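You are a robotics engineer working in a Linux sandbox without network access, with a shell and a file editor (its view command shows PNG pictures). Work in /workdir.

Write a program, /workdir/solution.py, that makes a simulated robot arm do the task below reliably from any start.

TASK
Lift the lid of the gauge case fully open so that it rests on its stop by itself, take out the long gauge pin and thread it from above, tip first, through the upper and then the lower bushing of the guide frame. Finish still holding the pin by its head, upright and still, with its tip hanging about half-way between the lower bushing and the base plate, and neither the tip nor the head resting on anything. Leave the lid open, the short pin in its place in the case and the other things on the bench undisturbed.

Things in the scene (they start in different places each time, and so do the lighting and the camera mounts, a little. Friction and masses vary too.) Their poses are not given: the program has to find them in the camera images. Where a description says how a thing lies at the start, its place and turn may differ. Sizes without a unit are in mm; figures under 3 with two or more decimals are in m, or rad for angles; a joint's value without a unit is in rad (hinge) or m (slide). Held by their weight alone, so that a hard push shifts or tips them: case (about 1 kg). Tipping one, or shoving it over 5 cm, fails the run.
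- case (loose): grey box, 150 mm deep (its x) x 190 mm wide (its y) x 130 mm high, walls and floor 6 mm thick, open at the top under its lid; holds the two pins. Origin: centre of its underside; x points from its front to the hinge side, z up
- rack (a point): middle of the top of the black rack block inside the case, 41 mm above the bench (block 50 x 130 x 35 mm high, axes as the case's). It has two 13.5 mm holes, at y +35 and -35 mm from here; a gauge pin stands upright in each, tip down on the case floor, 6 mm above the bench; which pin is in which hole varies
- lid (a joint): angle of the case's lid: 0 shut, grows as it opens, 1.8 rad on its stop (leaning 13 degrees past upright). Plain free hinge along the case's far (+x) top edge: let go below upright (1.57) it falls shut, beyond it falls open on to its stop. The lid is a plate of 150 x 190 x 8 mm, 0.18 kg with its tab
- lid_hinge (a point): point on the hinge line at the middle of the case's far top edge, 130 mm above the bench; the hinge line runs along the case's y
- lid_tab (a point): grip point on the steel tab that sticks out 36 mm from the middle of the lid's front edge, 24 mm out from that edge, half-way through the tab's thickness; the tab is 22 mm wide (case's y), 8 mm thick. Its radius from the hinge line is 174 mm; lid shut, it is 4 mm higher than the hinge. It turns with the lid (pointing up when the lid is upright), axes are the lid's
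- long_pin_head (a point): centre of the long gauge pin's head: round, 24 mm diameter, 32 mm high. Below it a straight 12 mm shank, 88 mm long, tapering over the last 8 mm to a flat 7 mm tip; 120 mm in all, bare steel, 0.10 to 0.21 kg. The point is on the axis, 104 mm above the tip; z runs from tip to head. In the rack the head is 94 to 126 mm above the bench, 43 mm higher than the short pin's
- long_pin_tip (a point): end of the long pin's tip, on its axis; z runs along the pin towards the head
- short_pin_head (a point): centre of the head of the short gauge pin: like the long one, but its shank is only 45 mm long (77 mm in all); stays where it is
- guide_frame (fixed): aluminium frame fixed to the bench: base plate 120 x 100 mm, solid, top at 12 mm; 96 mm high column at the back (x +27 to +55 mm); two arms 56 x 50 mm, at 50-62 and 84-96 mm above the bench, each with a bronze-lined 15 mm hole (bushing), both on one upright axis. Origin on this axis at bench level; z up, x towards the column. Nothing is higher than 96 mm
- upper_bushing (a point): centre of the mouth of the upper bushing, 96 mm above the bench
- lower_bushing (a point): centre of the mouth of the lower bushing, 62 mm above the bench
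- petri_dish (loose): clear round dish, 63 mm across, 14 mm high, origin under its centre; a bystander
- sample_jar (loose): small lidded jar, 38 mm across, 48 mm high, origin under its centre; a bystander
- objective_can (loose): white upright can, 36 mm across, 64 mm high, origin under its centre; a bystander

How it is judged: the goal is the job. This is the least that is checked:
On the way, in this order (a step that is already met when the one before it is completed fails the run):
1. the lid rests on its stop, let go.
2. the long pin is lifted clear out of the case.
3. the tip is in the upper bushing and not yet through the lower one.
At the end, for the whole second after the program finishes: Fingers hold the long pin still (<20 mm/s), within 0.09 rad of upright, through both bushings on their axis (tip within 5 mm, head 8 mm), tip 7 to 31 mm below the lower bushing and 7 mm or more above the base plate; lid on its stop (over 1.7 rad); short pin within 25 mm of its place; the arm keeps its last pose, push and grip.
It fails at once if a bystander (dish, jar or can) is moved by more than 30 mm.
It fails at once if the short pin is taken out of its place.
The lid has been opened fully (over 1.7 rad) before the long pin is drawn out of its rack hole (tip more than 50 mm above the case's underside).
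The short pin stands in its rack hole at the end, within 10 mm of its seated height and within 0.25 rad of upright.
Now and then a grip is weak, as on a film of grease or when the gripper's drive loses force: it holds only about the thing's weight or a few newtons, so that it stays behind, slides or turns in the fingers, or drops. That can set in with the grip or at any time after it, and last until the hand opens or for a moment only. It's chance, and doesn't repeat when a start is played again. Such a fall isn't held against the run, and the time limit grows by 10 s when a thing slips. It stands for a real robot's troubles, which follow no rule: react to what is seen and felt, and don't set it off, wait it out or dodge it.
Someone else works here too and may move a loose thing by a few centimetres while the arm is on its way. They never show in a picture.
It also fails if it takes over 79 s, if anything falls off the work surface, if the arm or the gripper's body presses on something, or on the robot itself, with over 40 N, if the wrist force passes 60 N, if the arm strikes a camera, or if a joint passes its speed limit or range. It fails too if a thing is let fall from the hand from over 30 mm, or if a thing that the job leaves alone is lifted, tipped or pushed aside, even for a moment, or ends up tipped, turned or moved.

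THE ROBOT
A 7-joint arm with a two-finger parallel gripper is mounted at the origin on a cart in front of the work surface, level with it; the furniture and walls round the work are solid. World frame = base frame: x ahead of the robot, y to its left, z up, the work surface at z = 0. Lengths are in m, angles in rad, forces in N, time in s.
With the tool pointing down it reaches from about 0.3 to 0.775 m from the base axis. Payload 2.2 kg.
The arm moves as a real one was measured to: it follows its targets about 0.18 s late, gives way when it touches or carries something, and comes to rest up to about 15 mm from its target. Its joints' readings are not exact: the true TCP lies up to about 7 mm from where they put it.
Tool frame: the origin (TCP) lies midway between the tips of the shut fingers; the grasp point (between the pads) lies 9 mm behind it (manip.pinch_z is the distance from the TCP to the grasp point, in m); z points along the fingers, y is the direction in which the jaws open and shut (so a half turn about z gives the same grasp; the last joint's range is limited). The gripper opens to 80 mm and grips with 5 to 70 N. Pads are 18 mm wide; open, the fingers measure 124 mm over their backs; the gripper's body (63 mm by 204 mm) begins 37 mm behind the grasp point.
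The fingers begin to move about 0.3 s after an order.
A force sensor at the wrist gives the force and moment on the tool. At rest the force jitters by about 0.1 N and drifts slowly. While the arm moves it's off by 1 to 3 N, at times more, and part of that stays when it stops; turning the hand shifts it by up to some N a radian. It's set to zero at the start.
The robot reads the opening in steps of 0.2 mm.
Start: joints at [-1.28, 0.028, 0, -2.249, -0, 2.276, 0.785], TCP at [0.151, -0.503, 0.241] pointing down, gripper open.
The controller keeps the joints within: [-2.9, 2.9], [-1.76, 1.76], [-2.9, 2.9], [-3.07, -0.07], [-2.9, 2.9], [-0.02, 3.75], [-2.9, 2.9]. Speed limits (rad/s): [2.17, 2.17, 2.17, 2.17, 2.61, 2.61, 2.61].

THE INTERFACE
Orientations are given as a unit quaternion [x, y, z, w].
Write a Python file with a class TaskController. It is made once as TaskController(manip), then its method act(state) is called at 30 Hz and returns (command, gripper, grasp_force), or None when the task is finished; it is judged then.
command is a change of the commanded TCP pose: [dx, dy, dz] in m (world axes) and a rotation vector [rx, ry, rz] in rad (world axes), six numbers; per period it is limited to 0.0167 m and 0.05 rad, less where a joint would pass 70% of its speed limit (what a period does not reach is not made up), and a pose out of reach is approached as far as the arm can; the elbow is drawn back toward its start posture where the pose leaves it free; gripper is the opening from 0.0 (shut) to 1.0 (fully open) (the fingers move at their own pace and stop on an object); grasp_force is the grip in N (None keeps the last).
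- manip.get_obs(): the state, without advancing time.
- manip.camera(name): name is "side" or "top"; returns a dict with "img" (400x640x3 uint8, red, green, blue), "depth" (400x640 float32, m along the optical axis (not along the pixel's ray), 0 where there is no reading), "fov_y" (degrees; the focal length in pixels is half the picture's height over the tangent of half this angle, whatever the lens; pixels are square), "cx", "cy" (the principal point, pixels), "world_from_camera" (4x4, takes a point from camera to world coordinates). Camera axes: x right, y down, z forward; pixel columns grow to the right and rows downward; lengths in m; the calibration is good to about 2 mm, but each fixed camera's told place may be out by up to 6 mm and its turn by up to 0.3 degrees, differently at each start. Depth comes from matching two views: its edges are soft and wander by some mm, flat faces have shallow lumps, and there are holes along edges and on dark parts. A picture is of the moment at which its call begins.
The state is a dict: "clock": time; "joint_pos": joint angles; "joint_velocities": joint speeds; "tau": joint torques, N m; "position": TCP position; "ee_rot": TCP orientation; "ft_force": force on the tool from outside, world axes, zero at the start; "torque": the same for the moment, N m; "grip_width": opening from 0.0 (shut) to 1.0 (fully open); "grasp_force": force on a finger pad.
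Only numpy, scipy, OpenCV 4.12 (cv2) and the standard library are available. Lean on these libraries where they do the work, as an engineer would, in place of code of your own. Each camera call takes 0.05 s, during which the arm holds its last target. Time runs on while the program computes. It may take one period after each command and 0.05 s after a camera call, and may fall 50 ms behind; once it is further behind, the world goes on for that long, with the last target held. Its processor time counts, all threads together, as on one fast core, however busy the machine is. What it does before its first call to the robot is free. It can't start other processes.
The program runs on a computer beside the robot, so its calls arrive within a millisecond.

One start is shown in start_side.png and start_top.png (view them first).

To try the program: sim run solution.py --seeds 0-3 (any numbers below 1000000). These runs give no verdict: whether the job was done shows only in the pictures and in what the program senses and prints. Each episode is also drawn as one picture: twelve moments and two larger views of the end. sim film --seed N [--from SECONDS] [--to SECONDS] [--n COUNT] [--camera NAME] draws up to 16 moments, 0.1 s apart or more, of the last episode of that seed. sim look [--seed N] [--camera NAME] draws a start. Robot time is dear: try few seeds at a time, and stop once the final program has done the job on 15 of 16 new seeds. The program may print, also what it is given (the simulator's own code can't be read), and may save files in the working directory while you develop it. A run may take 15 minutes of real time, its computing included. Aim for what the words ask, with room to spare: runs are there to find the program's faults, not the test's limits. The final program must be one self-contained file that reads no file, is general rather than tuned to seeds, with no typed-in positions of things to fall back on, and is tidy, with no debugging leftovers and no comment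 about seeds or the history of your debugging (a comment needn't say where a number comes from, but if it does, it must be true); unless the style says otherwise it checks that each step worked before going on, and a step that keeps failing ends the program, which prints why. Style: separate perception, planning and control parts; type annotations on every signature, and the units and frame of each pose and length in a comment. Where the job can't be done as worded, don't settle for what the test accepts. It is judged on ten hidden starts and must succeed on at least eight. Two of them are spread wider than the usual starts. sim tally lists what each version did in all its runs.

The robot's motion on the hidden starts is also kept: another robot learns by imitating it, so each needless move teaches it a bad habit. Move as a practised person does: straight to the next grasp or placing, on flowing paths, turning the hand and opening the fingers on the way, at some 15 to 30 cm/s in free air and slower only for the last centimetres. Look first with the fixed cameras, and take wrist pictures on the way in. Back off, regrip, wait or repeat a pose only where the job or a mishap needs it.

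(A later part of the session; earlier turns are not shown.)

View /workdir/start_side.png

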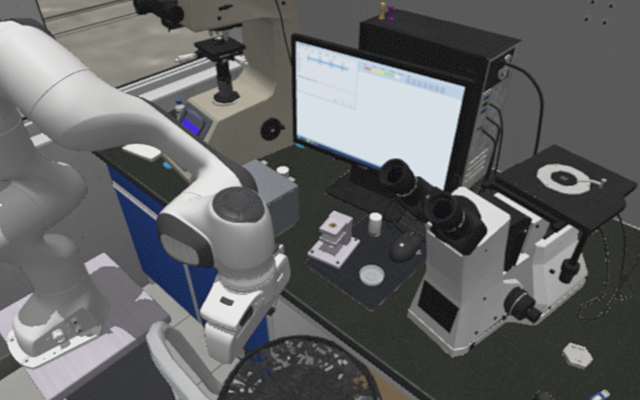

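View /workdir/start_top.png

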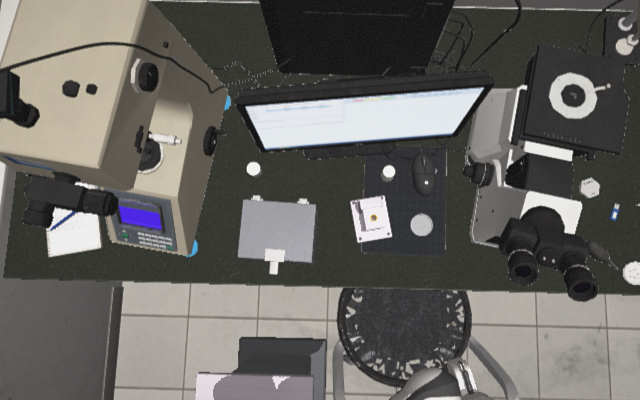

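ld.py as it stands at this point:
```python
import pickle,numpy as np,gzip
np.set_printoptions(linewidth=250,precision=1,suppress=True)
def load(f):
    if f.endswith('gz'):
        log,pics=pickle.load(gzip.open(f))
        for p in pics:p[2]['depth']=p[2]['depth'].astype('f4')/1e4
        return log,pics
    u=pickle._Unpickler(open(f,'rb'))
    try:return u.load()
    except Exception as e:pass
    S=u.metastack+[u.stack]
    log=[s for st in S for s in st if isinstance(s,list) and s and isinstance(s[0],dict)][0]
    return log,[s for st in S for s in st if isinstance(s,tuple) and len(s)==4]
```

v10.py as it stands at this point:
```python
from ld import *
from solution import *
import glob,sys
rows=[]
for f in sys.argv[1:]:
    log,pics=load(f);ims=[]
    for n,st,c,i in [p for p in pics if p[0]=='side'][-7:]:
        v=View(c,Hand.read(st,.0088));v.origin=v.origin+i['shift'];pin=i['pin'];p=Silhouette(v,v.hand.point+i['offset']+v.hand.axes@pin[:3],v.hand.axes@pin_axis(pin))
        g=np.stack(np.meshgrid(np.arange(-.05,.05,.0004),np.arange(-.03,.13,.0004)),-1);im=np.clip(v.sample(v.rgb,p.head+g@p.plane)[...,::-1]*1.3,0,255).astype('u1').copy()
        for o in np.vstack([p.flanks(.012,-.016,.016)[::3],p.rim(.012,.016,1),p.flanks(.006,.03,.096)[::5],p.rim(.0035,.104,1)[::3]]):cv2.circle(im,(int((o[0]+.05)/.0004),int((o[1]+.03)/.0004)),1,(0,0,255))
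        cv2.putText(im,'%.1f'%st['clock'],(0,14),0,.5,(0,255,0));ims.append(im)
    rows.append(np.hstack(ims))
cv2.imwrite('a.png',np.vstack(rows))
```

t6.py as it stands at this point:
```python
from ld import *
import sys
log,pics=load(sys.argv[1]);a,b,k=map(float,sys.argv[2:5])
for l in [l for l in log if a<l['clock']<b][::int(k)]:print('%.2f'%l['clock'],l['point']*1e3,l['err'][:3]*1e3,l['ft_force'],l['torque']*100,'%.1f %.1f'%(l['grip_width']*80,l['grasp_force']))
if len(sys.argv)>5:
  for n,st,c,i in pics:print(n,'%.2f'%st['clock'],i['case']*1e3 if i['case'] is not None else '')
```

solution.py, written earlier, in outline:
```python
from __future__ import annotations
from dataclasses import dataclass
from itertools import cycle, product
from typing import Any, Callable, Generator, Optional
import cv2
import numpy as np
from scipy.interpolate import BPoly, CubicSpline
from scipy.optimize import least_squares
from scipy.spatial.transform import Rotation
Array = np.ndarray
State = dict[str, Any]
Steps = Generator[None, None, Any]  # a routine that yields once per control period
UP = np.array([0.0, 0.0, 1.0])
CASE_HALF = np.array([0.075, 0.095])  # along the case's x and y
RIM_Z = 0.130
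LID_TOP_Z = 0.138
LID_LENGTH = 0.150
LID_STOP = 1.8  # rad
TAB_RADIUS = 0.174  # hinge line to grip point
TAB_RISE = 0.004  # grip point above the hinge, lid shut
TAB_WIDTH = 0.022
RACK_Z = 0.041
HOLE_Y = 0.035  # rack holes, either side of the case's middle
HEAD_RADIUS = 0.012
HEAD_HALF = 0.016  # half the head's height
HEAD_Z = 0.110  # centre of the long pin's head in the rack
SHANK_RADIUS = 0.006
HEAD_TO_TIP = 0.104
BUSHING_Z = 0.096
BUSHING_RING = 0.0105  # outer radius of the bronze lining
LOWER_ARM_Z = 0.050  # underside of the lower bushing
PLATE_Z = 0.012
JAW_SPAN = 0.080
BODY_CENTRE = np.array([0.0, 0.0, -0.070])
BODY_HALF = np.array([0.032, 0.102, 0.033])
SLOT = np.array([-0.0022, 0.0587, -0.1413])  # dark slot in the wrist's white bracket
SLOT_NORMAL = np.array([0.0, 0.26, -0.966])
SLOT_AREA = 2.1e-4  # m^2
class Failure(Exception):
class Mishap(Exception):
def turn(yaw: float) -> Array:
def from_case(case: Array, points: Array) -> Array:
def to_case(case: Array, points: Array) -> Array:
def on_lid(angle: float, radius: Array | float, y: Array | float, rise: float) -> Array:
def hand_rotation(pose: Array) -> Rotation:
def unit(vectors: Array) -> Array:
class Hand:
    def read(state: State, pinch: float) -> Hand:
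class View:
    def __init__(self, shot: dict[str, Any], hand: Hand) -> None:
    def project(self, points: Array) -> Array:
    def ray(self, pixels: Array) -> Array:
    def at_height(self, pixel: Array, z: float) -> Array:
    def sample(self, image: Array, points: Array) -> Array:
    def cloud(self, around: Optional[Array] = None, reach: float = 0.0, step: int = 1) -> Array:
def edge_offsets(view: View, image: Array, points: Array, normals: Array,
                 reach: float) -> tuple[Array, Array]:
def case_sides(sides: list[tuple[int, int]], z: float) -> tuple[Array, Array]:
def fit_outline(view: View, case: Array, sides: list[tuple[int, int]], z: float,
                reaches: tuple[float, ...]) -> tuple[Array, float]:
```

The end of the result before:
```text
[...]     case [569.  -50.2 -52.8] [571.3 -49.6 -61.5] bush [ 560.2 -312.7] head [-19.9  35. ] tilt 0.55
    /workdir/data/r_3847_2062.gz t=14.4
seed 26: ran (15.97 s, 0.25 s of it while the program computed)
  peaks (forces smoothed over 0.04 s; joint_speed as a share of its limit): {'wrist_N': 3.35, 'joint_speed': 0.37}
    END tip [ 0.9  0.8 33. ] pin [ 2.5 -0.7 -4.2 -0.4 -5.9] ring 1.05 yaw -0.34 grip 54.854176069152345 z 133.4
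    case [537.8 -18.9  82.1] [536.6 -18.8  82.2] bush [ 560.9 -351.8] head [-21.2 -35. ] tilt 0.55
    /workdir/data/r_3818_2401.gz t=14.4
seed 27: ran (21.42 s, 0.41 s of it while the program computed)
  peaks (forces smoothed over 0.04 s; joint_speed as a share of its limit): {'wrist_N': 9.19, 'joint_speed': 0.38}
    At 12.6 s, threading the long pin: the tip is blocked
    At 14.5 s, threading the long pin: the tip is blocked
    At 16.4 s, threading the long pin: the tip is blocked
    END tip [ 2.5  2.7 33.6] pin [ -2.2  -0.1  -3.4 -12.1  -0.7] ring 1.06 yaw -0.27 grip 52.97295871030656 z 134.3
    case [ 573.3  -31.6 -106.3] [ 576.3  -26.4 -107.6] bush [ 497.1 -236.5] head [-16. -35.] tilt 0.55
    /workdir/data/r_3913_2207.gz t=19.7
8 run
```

```bash
cd /workdir; cat > v10.py <<'E'
from ld import *
from solution import *
import glob,sys
rows=[]
for f in sys.argv[1:]:
    log,pics=load(f);ims=[];print(f)
    S=[p for p in pics if p[0]=='side' and p[1]['grasp_force']>40][:9]
    for n,st,c,i in S:
        v=View(c,Hand.read(st,.0088));v.origin=v.origin+i['shift'];pin=i['pin'];p=Silhouette(v,v.hand.point+i['offset']+v.hand.axes@pin[:3],v.hand.axes@pin_axis(pin))
        e=find_shank(p);a=None
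        if e is not None:a=find_tip(Silhouette(v,p.head+e[0]*p.plane[0],unit(p.plane[1]+(e[1]-e[0])/.104*p.plane[0])))
        print('%.1f'%st['clock'],pin*1e3,i['offset']*1e3,i['shift']*1e3,e if e is None else e*1e3,a)
        g=np.stack(np.meshgrid(np.arange(-.04,.04,.0004),np.arange(-.03,.15,.0004)),-1);im=np.clip(v.sample(v.rgb,p.head+g@p.plane)[...,::-1]*1.5,0,255).astype('u1').copy()
        for o in np.vstack([p.flanks(.012,-.016,.016)[::3],p.flanks(.006,.03,.096)[::5],p.flanks(.003,.104,.105)]):cv2.circle(im,(int((o[0]+.04)/.0004),int((o[1]+.03)/.0004)),1,(0,0,255))
        cv2.putText(im,'%.1f'%st['clock'],(0,14),0,.5,(0,255,0));ims.append(im)
    rows.append(np.hstack((ims+[ims[0]*0]*9)[:9]))
cv2.imwrite('a.png',np.vstack(rows))
E
python3 v10.py data/r_4019_2286.gz data/r_3913_2207.gz data/r_3844_2270.gz; python3 t6.py data/r_4019_2286.gz 12.3 13 1;  python3 t6.py data/r_3913_2207.gz 12.2 12.8 1; ls -t pics | head -12
```

View /workdir/a.png

```text
data/r_4019_2286.gz
11.6 [-0.2  0.  -2.6 -0.7  0. ] [ 5.9  7.6 -5.6] [15.6 11.6  0. ] [ 8.2 11.8] -0.014999999999999979
11.8 [ -7.6  -0.3 -21.  -63.5  -0.4] [ 6.7  7.  -4.9] [15.6 11.6  0. ] None None
11.9 [ -7.6  -0.3 -21.  -63.5  -0.4] [ 6.8  6.9 -4.8] [15.6 11.6  0. ] None None
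13.2 [ -7.5  -0.4  -2.5 -64.1  -1.3] [ 5.3  6.3 -4.1] [15.6 11.6  0. ] None None
13.4 [ -7.5  -0.4  -2.5 -64.1  -1.3] [ 5.6  6.1 -3.4] [15.6 11.6  0. ] None None
13.5 [ -7.5  -0.4  -2.5 -64.1  -1.3] [ 5.8  6.  -3.4] [15.6 11.6  0. ] None None
15.1 [ -7.5  -0.4  -1.5 -64.2  -1.3] [ 5.3  6.2 -3.4] [15.6 11.6  0. ] None None
15.2 [ -7.5  -0.4  -1.5 -64.2  -1.3] [ 5.5  6.  -3.3] [15.6 11.6  0. ] None None
15.3 [ -7.5  -0.4  -1.5 -64.2  -1.3] [ 5.6  5.9 -3.2] [15.6 11.6  0. ] None None
data/r_3913_2207.gz
11.2 [-0.5  0.  -2.7 -1.   0. ] [ 4.7  1.7 -3.7] [ 4.7 -1.7  0. ] [ 1.2 -0.5] None
11.3 [-1.7 -0.1 -2.7 -2.3 -0.1] [ 5.9  0.7 -3.9] [ 4.7 -1.7  0. ] [-0.5  2.3] None
11.5 [ -2.2  -0.1  -2.7 -12.1  -0.7] [ 6.1  0.5 -4. ] [ 4.7 -1.7  0. ] None None
13.0 [ -2.2  -0.1  -3.8 -12.1  -0.7] [ 5.3  0.8 -4.2] [ 4.7 -1.7  0. ] None None
13.2 [ -2.2  -0.1  -3.8 -12.1  -0.7] [ 5.5  0.6 -4.1] [ 4.7 -1.7  0. ] None None
13.3 [ -2.2  -0.1  -3.8 -12.1  -0.7] [ 5.6  0.5 -4. ] [ 4.7 -1.7  0. ] None None
14.9 [ -2.2  -0.1  -3.7 -12.1  -0.7] [ 5.2  0.7 -4.2] [ 4.7 -1.7  0. ] None None
15.1 [ -2.2  -0.1  -3.7 -12.1  -0.7] [ 5.5  0.5 -4.1] [ 4.7 -1.7  0. ] None None
15.2 [ -2.2  -0.1  -3.7 -12.1  -0.7] [ 5.7  0.4 -4. ] [ 4.7 -1.7  0. ] None None
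data/r_3844_2270.gz
14.4 [  0.1   0.   -7.    0.7 -70. ] [ 3.5  5.8 -2.2] [1.  3.2 0. ] [ 5.5 -0.7] None
14.5 [ -0.9  -0.1  -7.   16.1 -68. ] [ 3.2  6.  -2.8] [1.  3.2 0. ] [ 4.5 -0.2] None
14.7 [ -1.7  -0.2  -7.   26.4 -66.8] [ 2.8  6.3 -2.8] [1.  3.2 0. ] [1.7 0.8] 0.007500000000000042
16.4 [ -2.2  -0.2  -3.4  29.2 -65.5] [ 2.7  7.8 -2.8] [1.  3.2 0. ] [ 0.2 -1. ] None
16.5 [ -2.1  -0.2  -3.4  42.4 -61.3] [ 2.5  8.  -3.9] [1.  3.2 0. ] [ 2.  -0.5] 0.0025000000000000378
16.7 [ -2.7   0.1  -2.8  32.6 -41.8] [ 2.4  8.2 -3.7] [1.  3.2 0. ] [0.7 0. ] 0.001500000000000037
19.2 [ -3.    0.2  -2.5  28.1 -34.7] [ 2.9  8.7 -3.3] [1.  3.2 0. ] None None
19.3 [ -3.    0.2  -2.5  28.1 -34.7] [ 3.2  8.7 -3. ] [1.  3.2 0. ] None None
12.32 [ 497.5 -208.   242.2] [ 1.2 -0.5 -0.3] [-0.5  0.6 -0.6] [ 2.1 10.9 -0.1] 22.8 54.9
12.35 [ 497.6 -207.9  238.4] [ 1.2 -0.6 -0. ] [-0.7  0.6 -0.6] [ 0.5 11.5  0.3] 22.8 54.9
12.38 [ 497.6 -207.8  234.4] [ 1.1 -0.7  0.4] [-0.3  0.4 -1.1] [ 0.1  9.9 -0.6] 22.8 54.9
12.42 [ 497.7 -207.7  230.3] [ 1.  -0.9  0.8] [-0.5  0.5 -0.7] [ 1.2 11.1 -0.4] 22.8 54.9
12.45 [ 497.9 -207.5  226.2] [ 0.9 -1.1  1.2] [-0.5  0.2 -1. ] [ 2.5 12.3 -1.6] 22.8 54.9
12.48 [ 498.  -207.2  222.3] [ 0.7 -1.3  1.5] [-0.8  1.  -1.1] [ 2.6 11.7 -0.8] 22.8 54.9
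12.52 [ 498.2 -207.1  218.4] [ 0.6 -1.4  1.7] [-0.8  0.4 -1. ] [ 4.2 11.6 -0.8] 22.8 54.9
12.55 [ 498.3 -206.9  214.7] [ 0.4 -1.6  1.9] [-0.5  1.  -1.2] [ 3.8 10.3  0.1] 22.8 54.9
12.58 [ 498.4 -206.9  211.2] [ 0.3 -1.6  2. ] [-0.5  0.5 -0.9] [ 5.  10.9  1.5] 22.8 54.9
12.62 [ 498.5 -206.9  207.9] [ 0.3 -1.6  1.9] [-1.6  0.4 -1.4] [3.4 8.3 1.7] 22.8 54.9
12.65 [ 498.5 -207.   204.9] [ 0.2 -1.5  1.8] [-1.1  0.1 -1.9] [3.2 9.4 1.2] 22.8 54.9
12.68 [ 498.6 -207.1  202.2] [ 0.2 -1.4  1.7] [-1.4  1.2 -1.2] [ 3.  10.1  1.9] 22.8 54.9
12.72 [ 498.5 -207.3  199.8] [ 0.2 -1.2  1.5] [-0.6  1.1 -1.4] [ 2.9 11.  -0.3] 22.8 54.9
12.75 [ 498.9 -207.6  198.2] [-0.1 -0.9  0.7] [-0.7  1.4 11.8] [34.6 11.6  6.8] 22.8 54.9
12.78 [ 499.7 -208.1  198.4] [-0.9  0.4 -0.3] [-0.6  1.5  2.3] [ 9.9 15.8  0.9] 22.8 54.9
12.82 [ 500.  -208.3  198.5] [-1.1  0.6 -0.3] [-1.1  1.5  2.9] [18.5 19.4  0.2] 22.8 54.9
12.85 [ 500.  -208.3  198.5] [-1.1  0.7 -0.3] [-1.2  1.   1.5] [ 9.6 20.4  1.5] 22.8 54.9
12.88 [ 500.  -208.3  198.5] [-1.1  0.7 -0.4] [-0.9  0.5  0.6] [ 2.6 13.9  0.4] 22.8 54.9
12.92 [ 499.9 -208.2  198.7] [-1.   0.6 -0.5] [-0.3  0.5 -1.2] [-1.6  6.7 -0.3] 22.8 54.9
12.95 [ 499.6 -207.9  199. ] [-0.7  0.3 -0.5] [-1.   0.9 -1.5] [ 0.8 11.4 -0.4] 22.8 54.9
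12.98 [ 499.2 -207.6  200. ] [-0.4 -0.  -0.5] [-0.7  0.6 -2.5] [ 2.2 14.  -0.1] 22.8 54.9
12.23 [ 498.9 -236.6  204.9] [ 0.4 -0.6  1.1] [-0.7  3.  -1. ] [12.   4.5  1.6] 23.3 53.0
12.27 [ 499.  -236.7  203.6] [ 0.2 -0.5  0.9] [-1.2  3.  -1.2] [11.8  4.6  1.2] 23.3 53.0
12.30 [ 499.2 -236.8  202.5] [ 0.1 -0.4  0.8] [-0.8  2.9 -1.2] [11.6  5.2  1.5] 23.3 53.0
12.33 [ 499.3 -236.9  201.3] [-0.1 -0.3  0.6] [-0.6  3.1 -0.9] [11.7  3.3  1.6] 23.3 53.0
12.37 [ 499.5 -236.9  200.2] [-0.2 -0.2  0.4] [-0.4  3.  -0.9] [11.8  3.7  1.6] 23.3 53.0
12.40 [ 499.6 -237.   198.9] [-0.3 -0.2  0.3] [-0.4  2.8 -0.7] [11.2  3.1  1.7] 23.3 53.0
12.43 [ 499.6 -237.   197.4] [-0.3 -0.1  0.2] [-0.6  3.  -0.8] [10.7  3.7  1.5] 23.3 53.0
12.47 [ 499.8 -237.1  196.2] [-0.5 -0.1 -0.2] [-1.   4.2 10.2] [41.4 18.6  1.2] 23.3 53.0
12.50 [ 500.7 -237.3  196.3] [-1.4  0.1 -2.1] [-0.8  3.1  5. ] [21.1 13.8  0.7] 23.3 53.1
12.53 [ 501.1 -237.3  196.3] [-1.8  0.2 -4. ] [-1.   3.   5.5] [21.4 26.5  1.1] 23.3 53.1
12.57 [ 501.4 -237.4  196.2] [-2.1  0.2 -6. ] [-1.3  3.3  6.7] [25.6 30.6  0.8] 23.3 53.1
12.60 [ 501.6 -237.4  196.1] [-0.2  0.   0.1] [-1.4  3.7  7.7] [30.7 35.5  1.3] 23.3 53.1
12.63 [ 501.9 -237.5  196.1] [-0.5  0.1  0.1] [-1.7  3.6  8.6] [32.7 39.5  1.1] 23.3 53.1
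12.67 [ 502.1 -237.5  196.2] [-0.7  0.1  0. ] [-1.4  3.3  5.9] [22.1 41.6  1.9] 23.3 53.2
12.70 [ 502.2 -237.5  196.4] [-0.8  0.1 -0.2] [-1.4  3.4  2.2] [24.9 29.3  1. ] 23.3 53.1
12.73 [ 502.  -237.4  196.7] [-0.7  0.  -0.5] [-0.6  2.9 -1.2] [9.2 3.9 1.5] 23.3 53.1
12.77 [ 501.9 -237.3  197.3] [-0.5 -0.1 -0.7] [-0.1  3.2 -2.3] [12.3  5.4  1.8] 23.3 53.0
film_47_27.png
film_47_26.png
film_47_25.png
film_47_24.png
film_47_23.png
film_47_22.png
film_47_21.png
film_47_20.png
film_39_19.png
film_38_18.png
part_1_18.png
film_37_18.png
```

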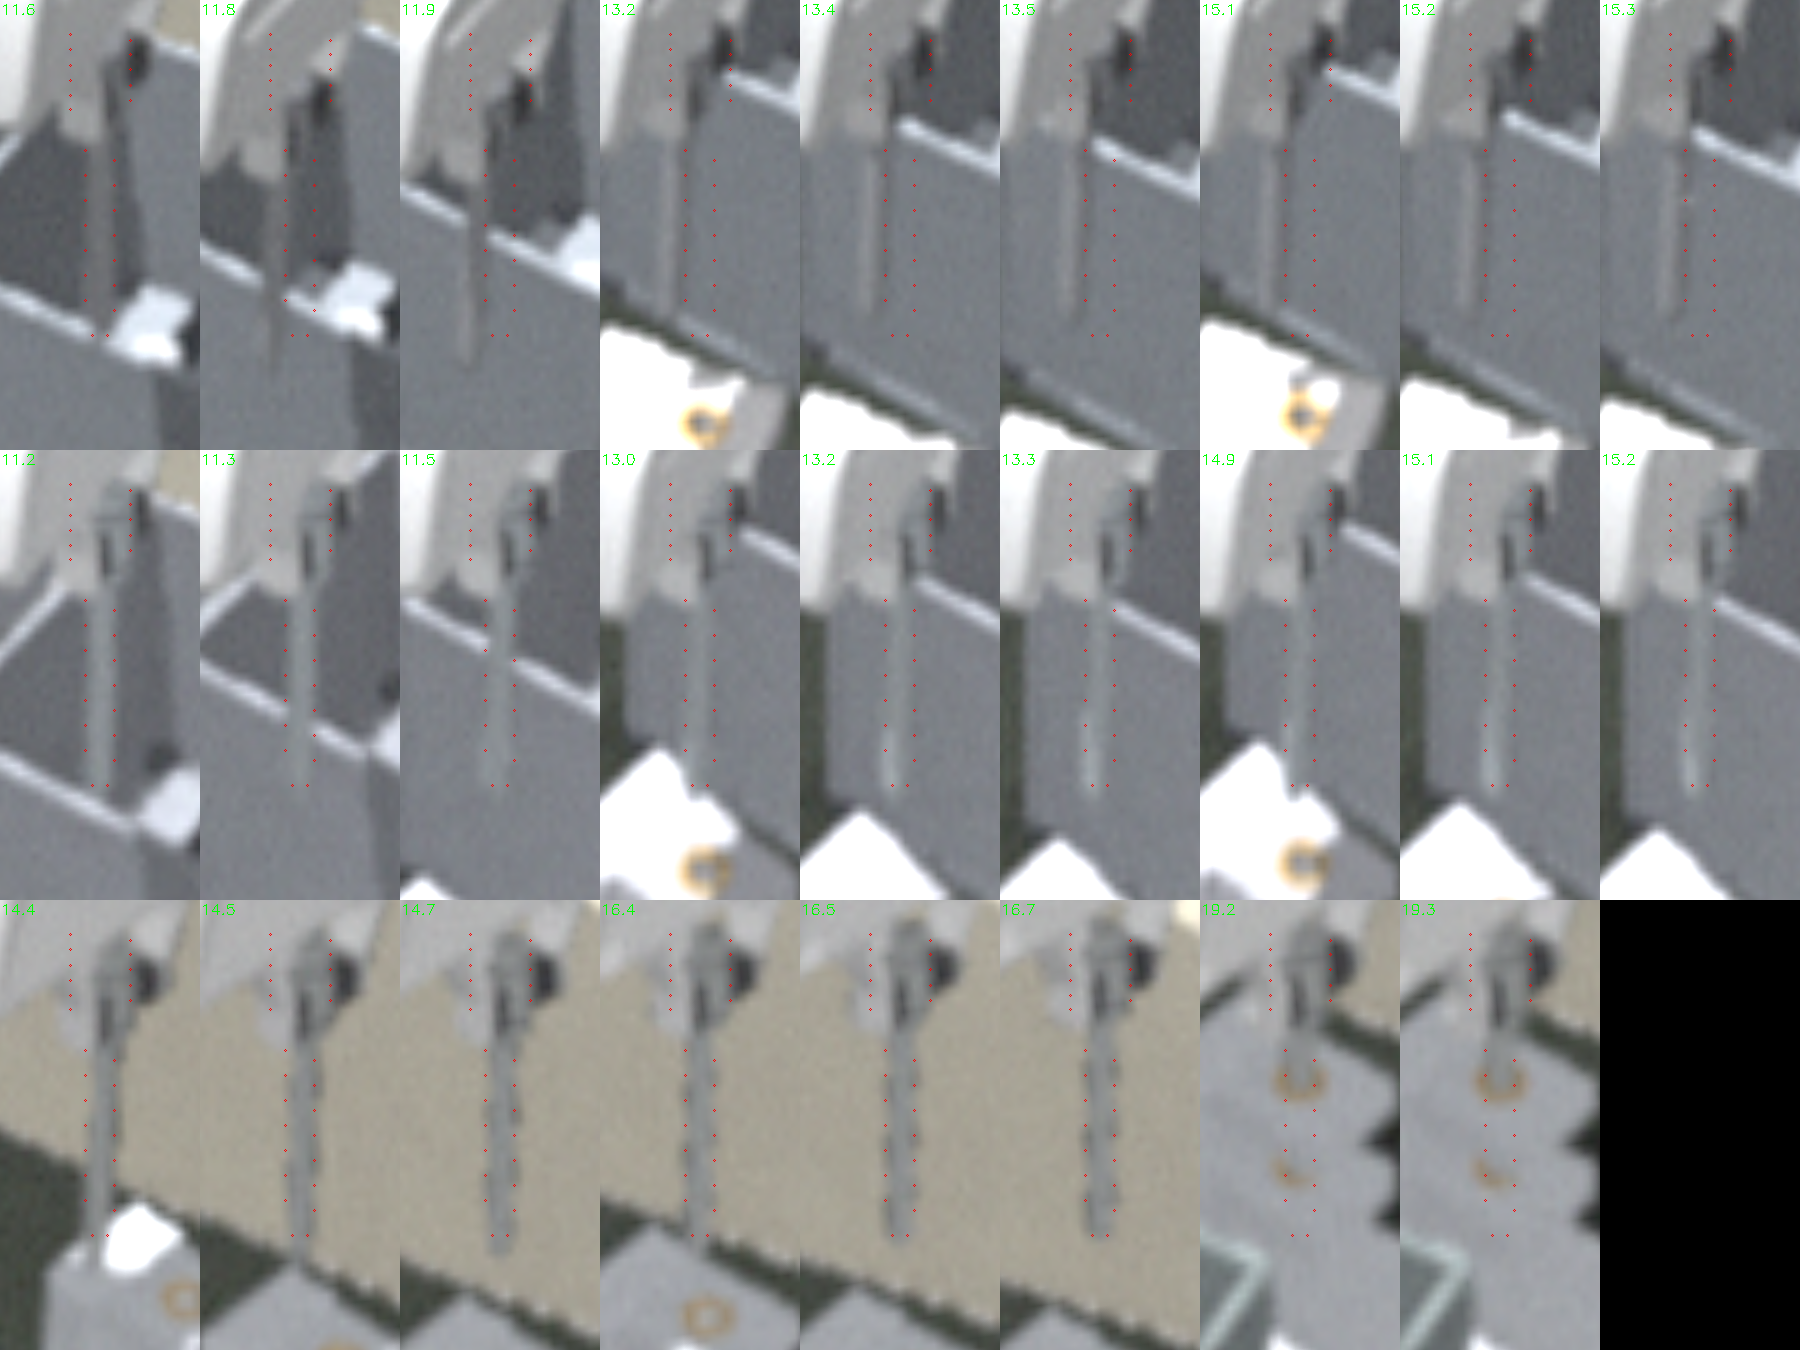

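```bash
cd /workdir; cat > t9.py <<'E'
from ld import *
from solution import *
import glob
from multiprocessing import Pool
def one(f):
    log,pics=load(f);c0=pics[1][3]['case'];o='';sh=pics[-1][3]['shift'];tg=[l for l in log if l['grasp_force']>40 and l['point'][2]<.115][0]['clock']
    for n,st,c,i in pics:
        if n=='side' and st['clock']<tg+3:
            v=View(c,Hand.read(st,.0088));v.origin=v.origin+sh;r=find_case_walls(v,c0)
            if r is None:o+=' none';continue
            sup=fit_outline(v,r,[(-1,0),(0,-1)],0,(.006,))[1];d=(r-c0)@turn(c0[2])*1e3
            o+=(' |' if st['clock']>tg else '')+' %.0f,%.0f,%.0f(%.0f)'%(*d,sup*10)
    return f[7:16]+o
print('\n'.join(Pool(4).map(one,sorted(glob.glob('data/r_*gz')))))
E
python3 t9.py | cut -c1-210
```

View /workdir/pics/film_39_19.png

```text
3738_2298 -2,3,7(6) -2,3,3(8) -3,3,-0(9) -1,3,-5(9) -1,3,-6(8) -1,3,2(9) -1,3,5(8) -1,3,5(9) -1,2,0(9) -1,3,10(8) -1,3,4(9) | -1,3,0(9) | -1,3,2(9) | -1,3,2(9)
3768_2227 -1,2,19(6) -1,2,3(8) -1,2,1(8) 0,2,-6(8) -0,2,-9(8) 0,1,-7(8) 0,2,0(8) 0,1,-7(8) -0,1,-7(7) -0,1,3(8) 0,1,2(7) | 1,2,-1(7) | 1,2,1(8) | 1,2,-3(8)
3769_2226 -2,2,11(8) -2,2,4(8) -2,2,7(8) -2,2,0(8) -2,2,-5(7) -2,2,-3(7) -2,3,0(7) -2,2,-1(8) -2,3,7(8) -2,3,1(8) -2,3,3(8) | -2,3,6(7) | -2,3,5(8) | -2,3,1(8)
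3782_2114 1,-1,-3(6) -0,-1,-3(9) -1,-1,-1(8) -0,-0,1(8) 0,1,4(8) 0,2,16(8) 0,2,15(8) 1,2,12(8) 1,2,15(9) 1,2,19(7) 1,2,28(8) | 1,1,0(8) | 2,1,16(8) | 2,1,20(8) | 2,2,20(8)
3791_2220 -1,0,19(7) 0,-0,5(8) 1,0,13(8) 3,1,-2(9) 3,2,-5(8) 3,2,2(8) 3,2,-1(8) 3,2,3(8) 3,2,1(8) 3,2,2(8) 3,2,2(8) | 3,2,7(8) | 3,2,5(8) | 3,2,4(8) | 3,2,5(8)
3793_2178 -1,3,13(5) -1,3,1(7) -1,3,7(8) -0,3,4(8) -1,3,0(8) -0,3,1(8) 0,3,-1(8) -0,3,2(8) -0,3,-2(7) -1,3,3(7) -1,4,-0(8) | -1,3,2(7) | -1,3,-3(8) | -0,3,-4(8) | -0,3,-4(6)
3802_2193 -3,-1,9(6) -3,-1,3(8) -3,-1,4(9) -3,0,-4(9) -2,1,2(9) -2,0,0(8) -2,1,-6(9) -2,1,-1(9) -2,1,5(9) -2,0,5(9) -2,1,1(9) | -2,1,2(9) | -2,1,2(9) | -2,1,1(9) | -2,1,1(9)
3818_2401 -0,-0,8(7) -1,-0,5(9) -1,0,6(9) -1,0,-2(9) -1,0,-2(9) -1,0,4(8) -1,0,-0(8) -1,0,4(9) -1,0,-1(8) -1,0,-3(9) -1,0,2(8) | -0,1,2(9) | -0,0,-3(8) | -0,0,-1(9)
3828_2334 1,0,14(6) 2,1,6(7) 2,1,9(7) 2,1,-10(8) 3,3,4(8) 3,3,8(7) 3,3,8(8) 3,3,7(8) 3,3,6(8) 3,3,7(7) 3,3,10(7) | 3,3,-1(7) | 4,3,1(7) | 4,3,-0(6)
3839_2256 -2,2,4(8) -2,2,11(8) -2,2,11(8) -2,2,9(8) -2,3,11(8) -1,2,10(8) -1,2,6(7) -1,2,6(7) -1,3,6(8) -1,2,9(7) -1,2,8(8) | -1,2,9(8) | -1,2,7(8) | -1,2,-1(8) | -1,2,10(8) | -1,2,7(8)
3844_2270 0,0,10(4) 0,0,0(8) -0,0,-8(8) 2,1,-3(8) 2,1,6(8) 3,1,7(8) 3,1,4(8) 3,2,6(8) 3,1,9(8) 3,1,3(8) 3,1,-0(7)
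3847_2062 -0,1,12(6) -0,0,-3(8) -0,1,-2(8) 2,1,-12(9) 2,0,-9(8) 2,1,-6(9) 2,0,-7(9) 2,1,-11(9) 2,0,-7(9) 2,1,-13(9) 2,1,-10(9) | 2,1,-8(9) | 2,0,-5(9) | 2,1,-11(8)
3862_2171 -3,-1,18(6) -2,-2,10(8) -2,-1,4(8) -0,-1,-3(7) -1,-1,-7(7) -0,-1,-11(8) -1,-1,-7(7) -1,-1,-14(7) -1,-1,-9(7) -0,-1,-5(8) -0,-1,-8(8) | -0,-1,-10(7) | -0,-1,-7(7) | -0,-1,-9(8)
3871_2365 0,1,-9(6) 0,-1,-4(6) 0,1,-7(6) 1,1,6(6) 1,0,-3(6) 1,0,3(6) 1,0,1(6) 1,-1,-1(6) 1,-0,-5(6) 1,0,3(7) 1,-0,1(6) | 1,-1,-4(7) | 1,-1,-3(6) | 1,-0,2(5)
3890_2237 -0,-1,11(8) -1,-1,10(8) -1,-1,-2(6) 1,0,-14(8) 1,-0,-15(8) 2,0,-7(8) 2,1,1(8) 2,1,-0(8) 2,1,4(8) 2,1,-1(8) | 2,1,0(8) | 2,1,4(8) | 2,1,-5(7) | 2,1,1(7) | 2,1,2(7)
3913_2207 -1,3,31(5) 1,3,-2(3) 1,3,-8(4) 2,3,-3(3) 2,4,0(3) 2,3,-0(4) 2,4,1(4) 3,3,5(4) 2,4,2(4) 2,1,1(4) 2,4,2(3) | 2,1,-2(4) | 3,2,0(4) | 2,2,-1(3)
3919_2215 -0,2,3(5) -1,2,-0(9) -1,2,1(9) 1,3,-11(9) 1,3,-5(9) 2,3,0(9) 1,3,3(9) 2,3,7(8) 2,3,1(10) 2,3,1(9) 2,3,0(9) | 2,3,-2(9) | 2,3,-6(9) | 2,3,-6(9) | 2,3,-3(9)
4000_2098 -1,-1,-2(6) -1,-1,-1(6) -1,0,2(5) -0,-0,-7(6) -0,-0,0(5) -0,-3,-13(5) -0,-0,-5(6) -0,-0,-8(5) 1,-1,-15(5) 1,-2,-5(5) 1,-1,-9(6) 1,-1,-12(6) 1,-0,-6(6) 1,0,-4(4) 1,0,-10(4) 1,-0,-8(5) | 2,-0,-8(5) | 1,
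4014_2176 -2,1,28(6) -1,1,-3(8) -1,1,-2(8) 1,1,7(8) 1,1,9(8) 1,1,15(8) 1,1,10(8) 1,1,10(8) 1,1,1(7) 1,0,12(8) 1,0,26(9) | 2,1,7(8) | 1,1,11(8) | 1,1,7(7)
4019_2286 -1,0,-4(5) -0,0,-8(4) -0,0,-9(5) 1,0,0(6) 1,0,-4(5) 1,0,-7(5) 1,-0,-4(5) 1,0,-3(5) 1,0,-2(6) 1,0,-9(5) 1,0,-9(5) | 1,0,-5(5) | 1,-0,-2(5) | 1,0,-8(6)
4027_2162 -0,1,-9(8) -0,0,-5(8) -1,0,-7(9) -0,1,-14(8) -0,1,-10(8) -0,1,-4(9) 0,1,-4(8) 0,2,-3(9) 0,2,-4(9) 0,2,1(9) | 1,2,-3(9) | -0,2,1(9) | 1,1,4(9) | 0,2,-4(9)
4029_2055 0,-2,5(7) 0,-1,-2(9) -0,-2,6(8) 2,-0,-17(9) 2,-1,-17(9) 2,-1,-15(9) 2,0,-9(9) 1,0,-10(9) 2,0,-5(9) 2,-0,-5(9) | 2,-0,-3(8) | 2,-0,-6(9) | 2,-0,1(9) | 2,0,-4(9)
4031_2319 -1,1,12(7) -1,0,3(9) -1,0,1(9) 2,1,-5(8) 2,1,-7(8) 2,1,-2(8) 2,1,-4(9) 2,1,-4(8) 2,1,-1(9) 2,1,-5(9) 2,1,-1(9) | 2,0,-15(8) | 2,-0,-11(9) | 2,-0,-11(9)
4040_2073 1,2,-2(8) 1,2,-5(8) -0,2,2(8) 3,4,1(9) 3,4,5(9) 3,4,3(8) 3,4,3(8) 3,4,7(8) 3,4,3(8) 3,4,2(8) 3,4,5(8) | 5,9,1(7) | 4,9,-9(7) | 4,10,-10(7) | 4,10,2(8) | 5,9,0(8)
4042_2242 1,-1,-7(8) -1,-1,-4(8) -1,0,6(8) 1,0,-9(6) 2,1,-5(7) 2,2,-11(8) 2,2,6(8) 2,1,-4(8) 2,1,-3(7) 2,1,14(7) | 2,1,-1(7) | 2,1,-4(6) | 3,-0,-9(8) | 3,0,-5(7) | 3,0,-9(8)
4049_2180 -2,2,7(6) -2,2,4(9) -2,2,-1(8) -2,2,-9(9) -1,2,-4(9) -2,2,-1(9) -2,2,-7(9) -2,2,-3(9) -1,2,-1(9) -2,2,-8(9) -2,2,-4(8) | -1,2,-1(9) | -2,2,-1(8) | -1,3,-4(9) | -2,2,-3(9)
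4053_2254 -1,-1,0(6) -1,-1,2(9) -1,-1,7(9) 1,-0,0(9) 1,-0,-0(9) 1,-1,2(9) 1,-0,7(9) 1,-1,-4(8) 1,-1,1(9) 1,-1,-2(9) 1,-0,0(9) | 1,-0,2(9) | 1,-1,-1(9) | 1,-0,-3(9)
4094_2112 0,-2,8(5) 0,-2,4(9) 0,-2,0(9) 2,-2,-1(9) 2,-2,1(9) 2,-2,3(9) 2,-2,4(9) 2,-2,0(9) 2,-2,0(9) 2,-2,-0(9) 2,-2,4(9) | 2,-2,2(9) | 2,-2,-3(9) | 2,-2,1(9)
```

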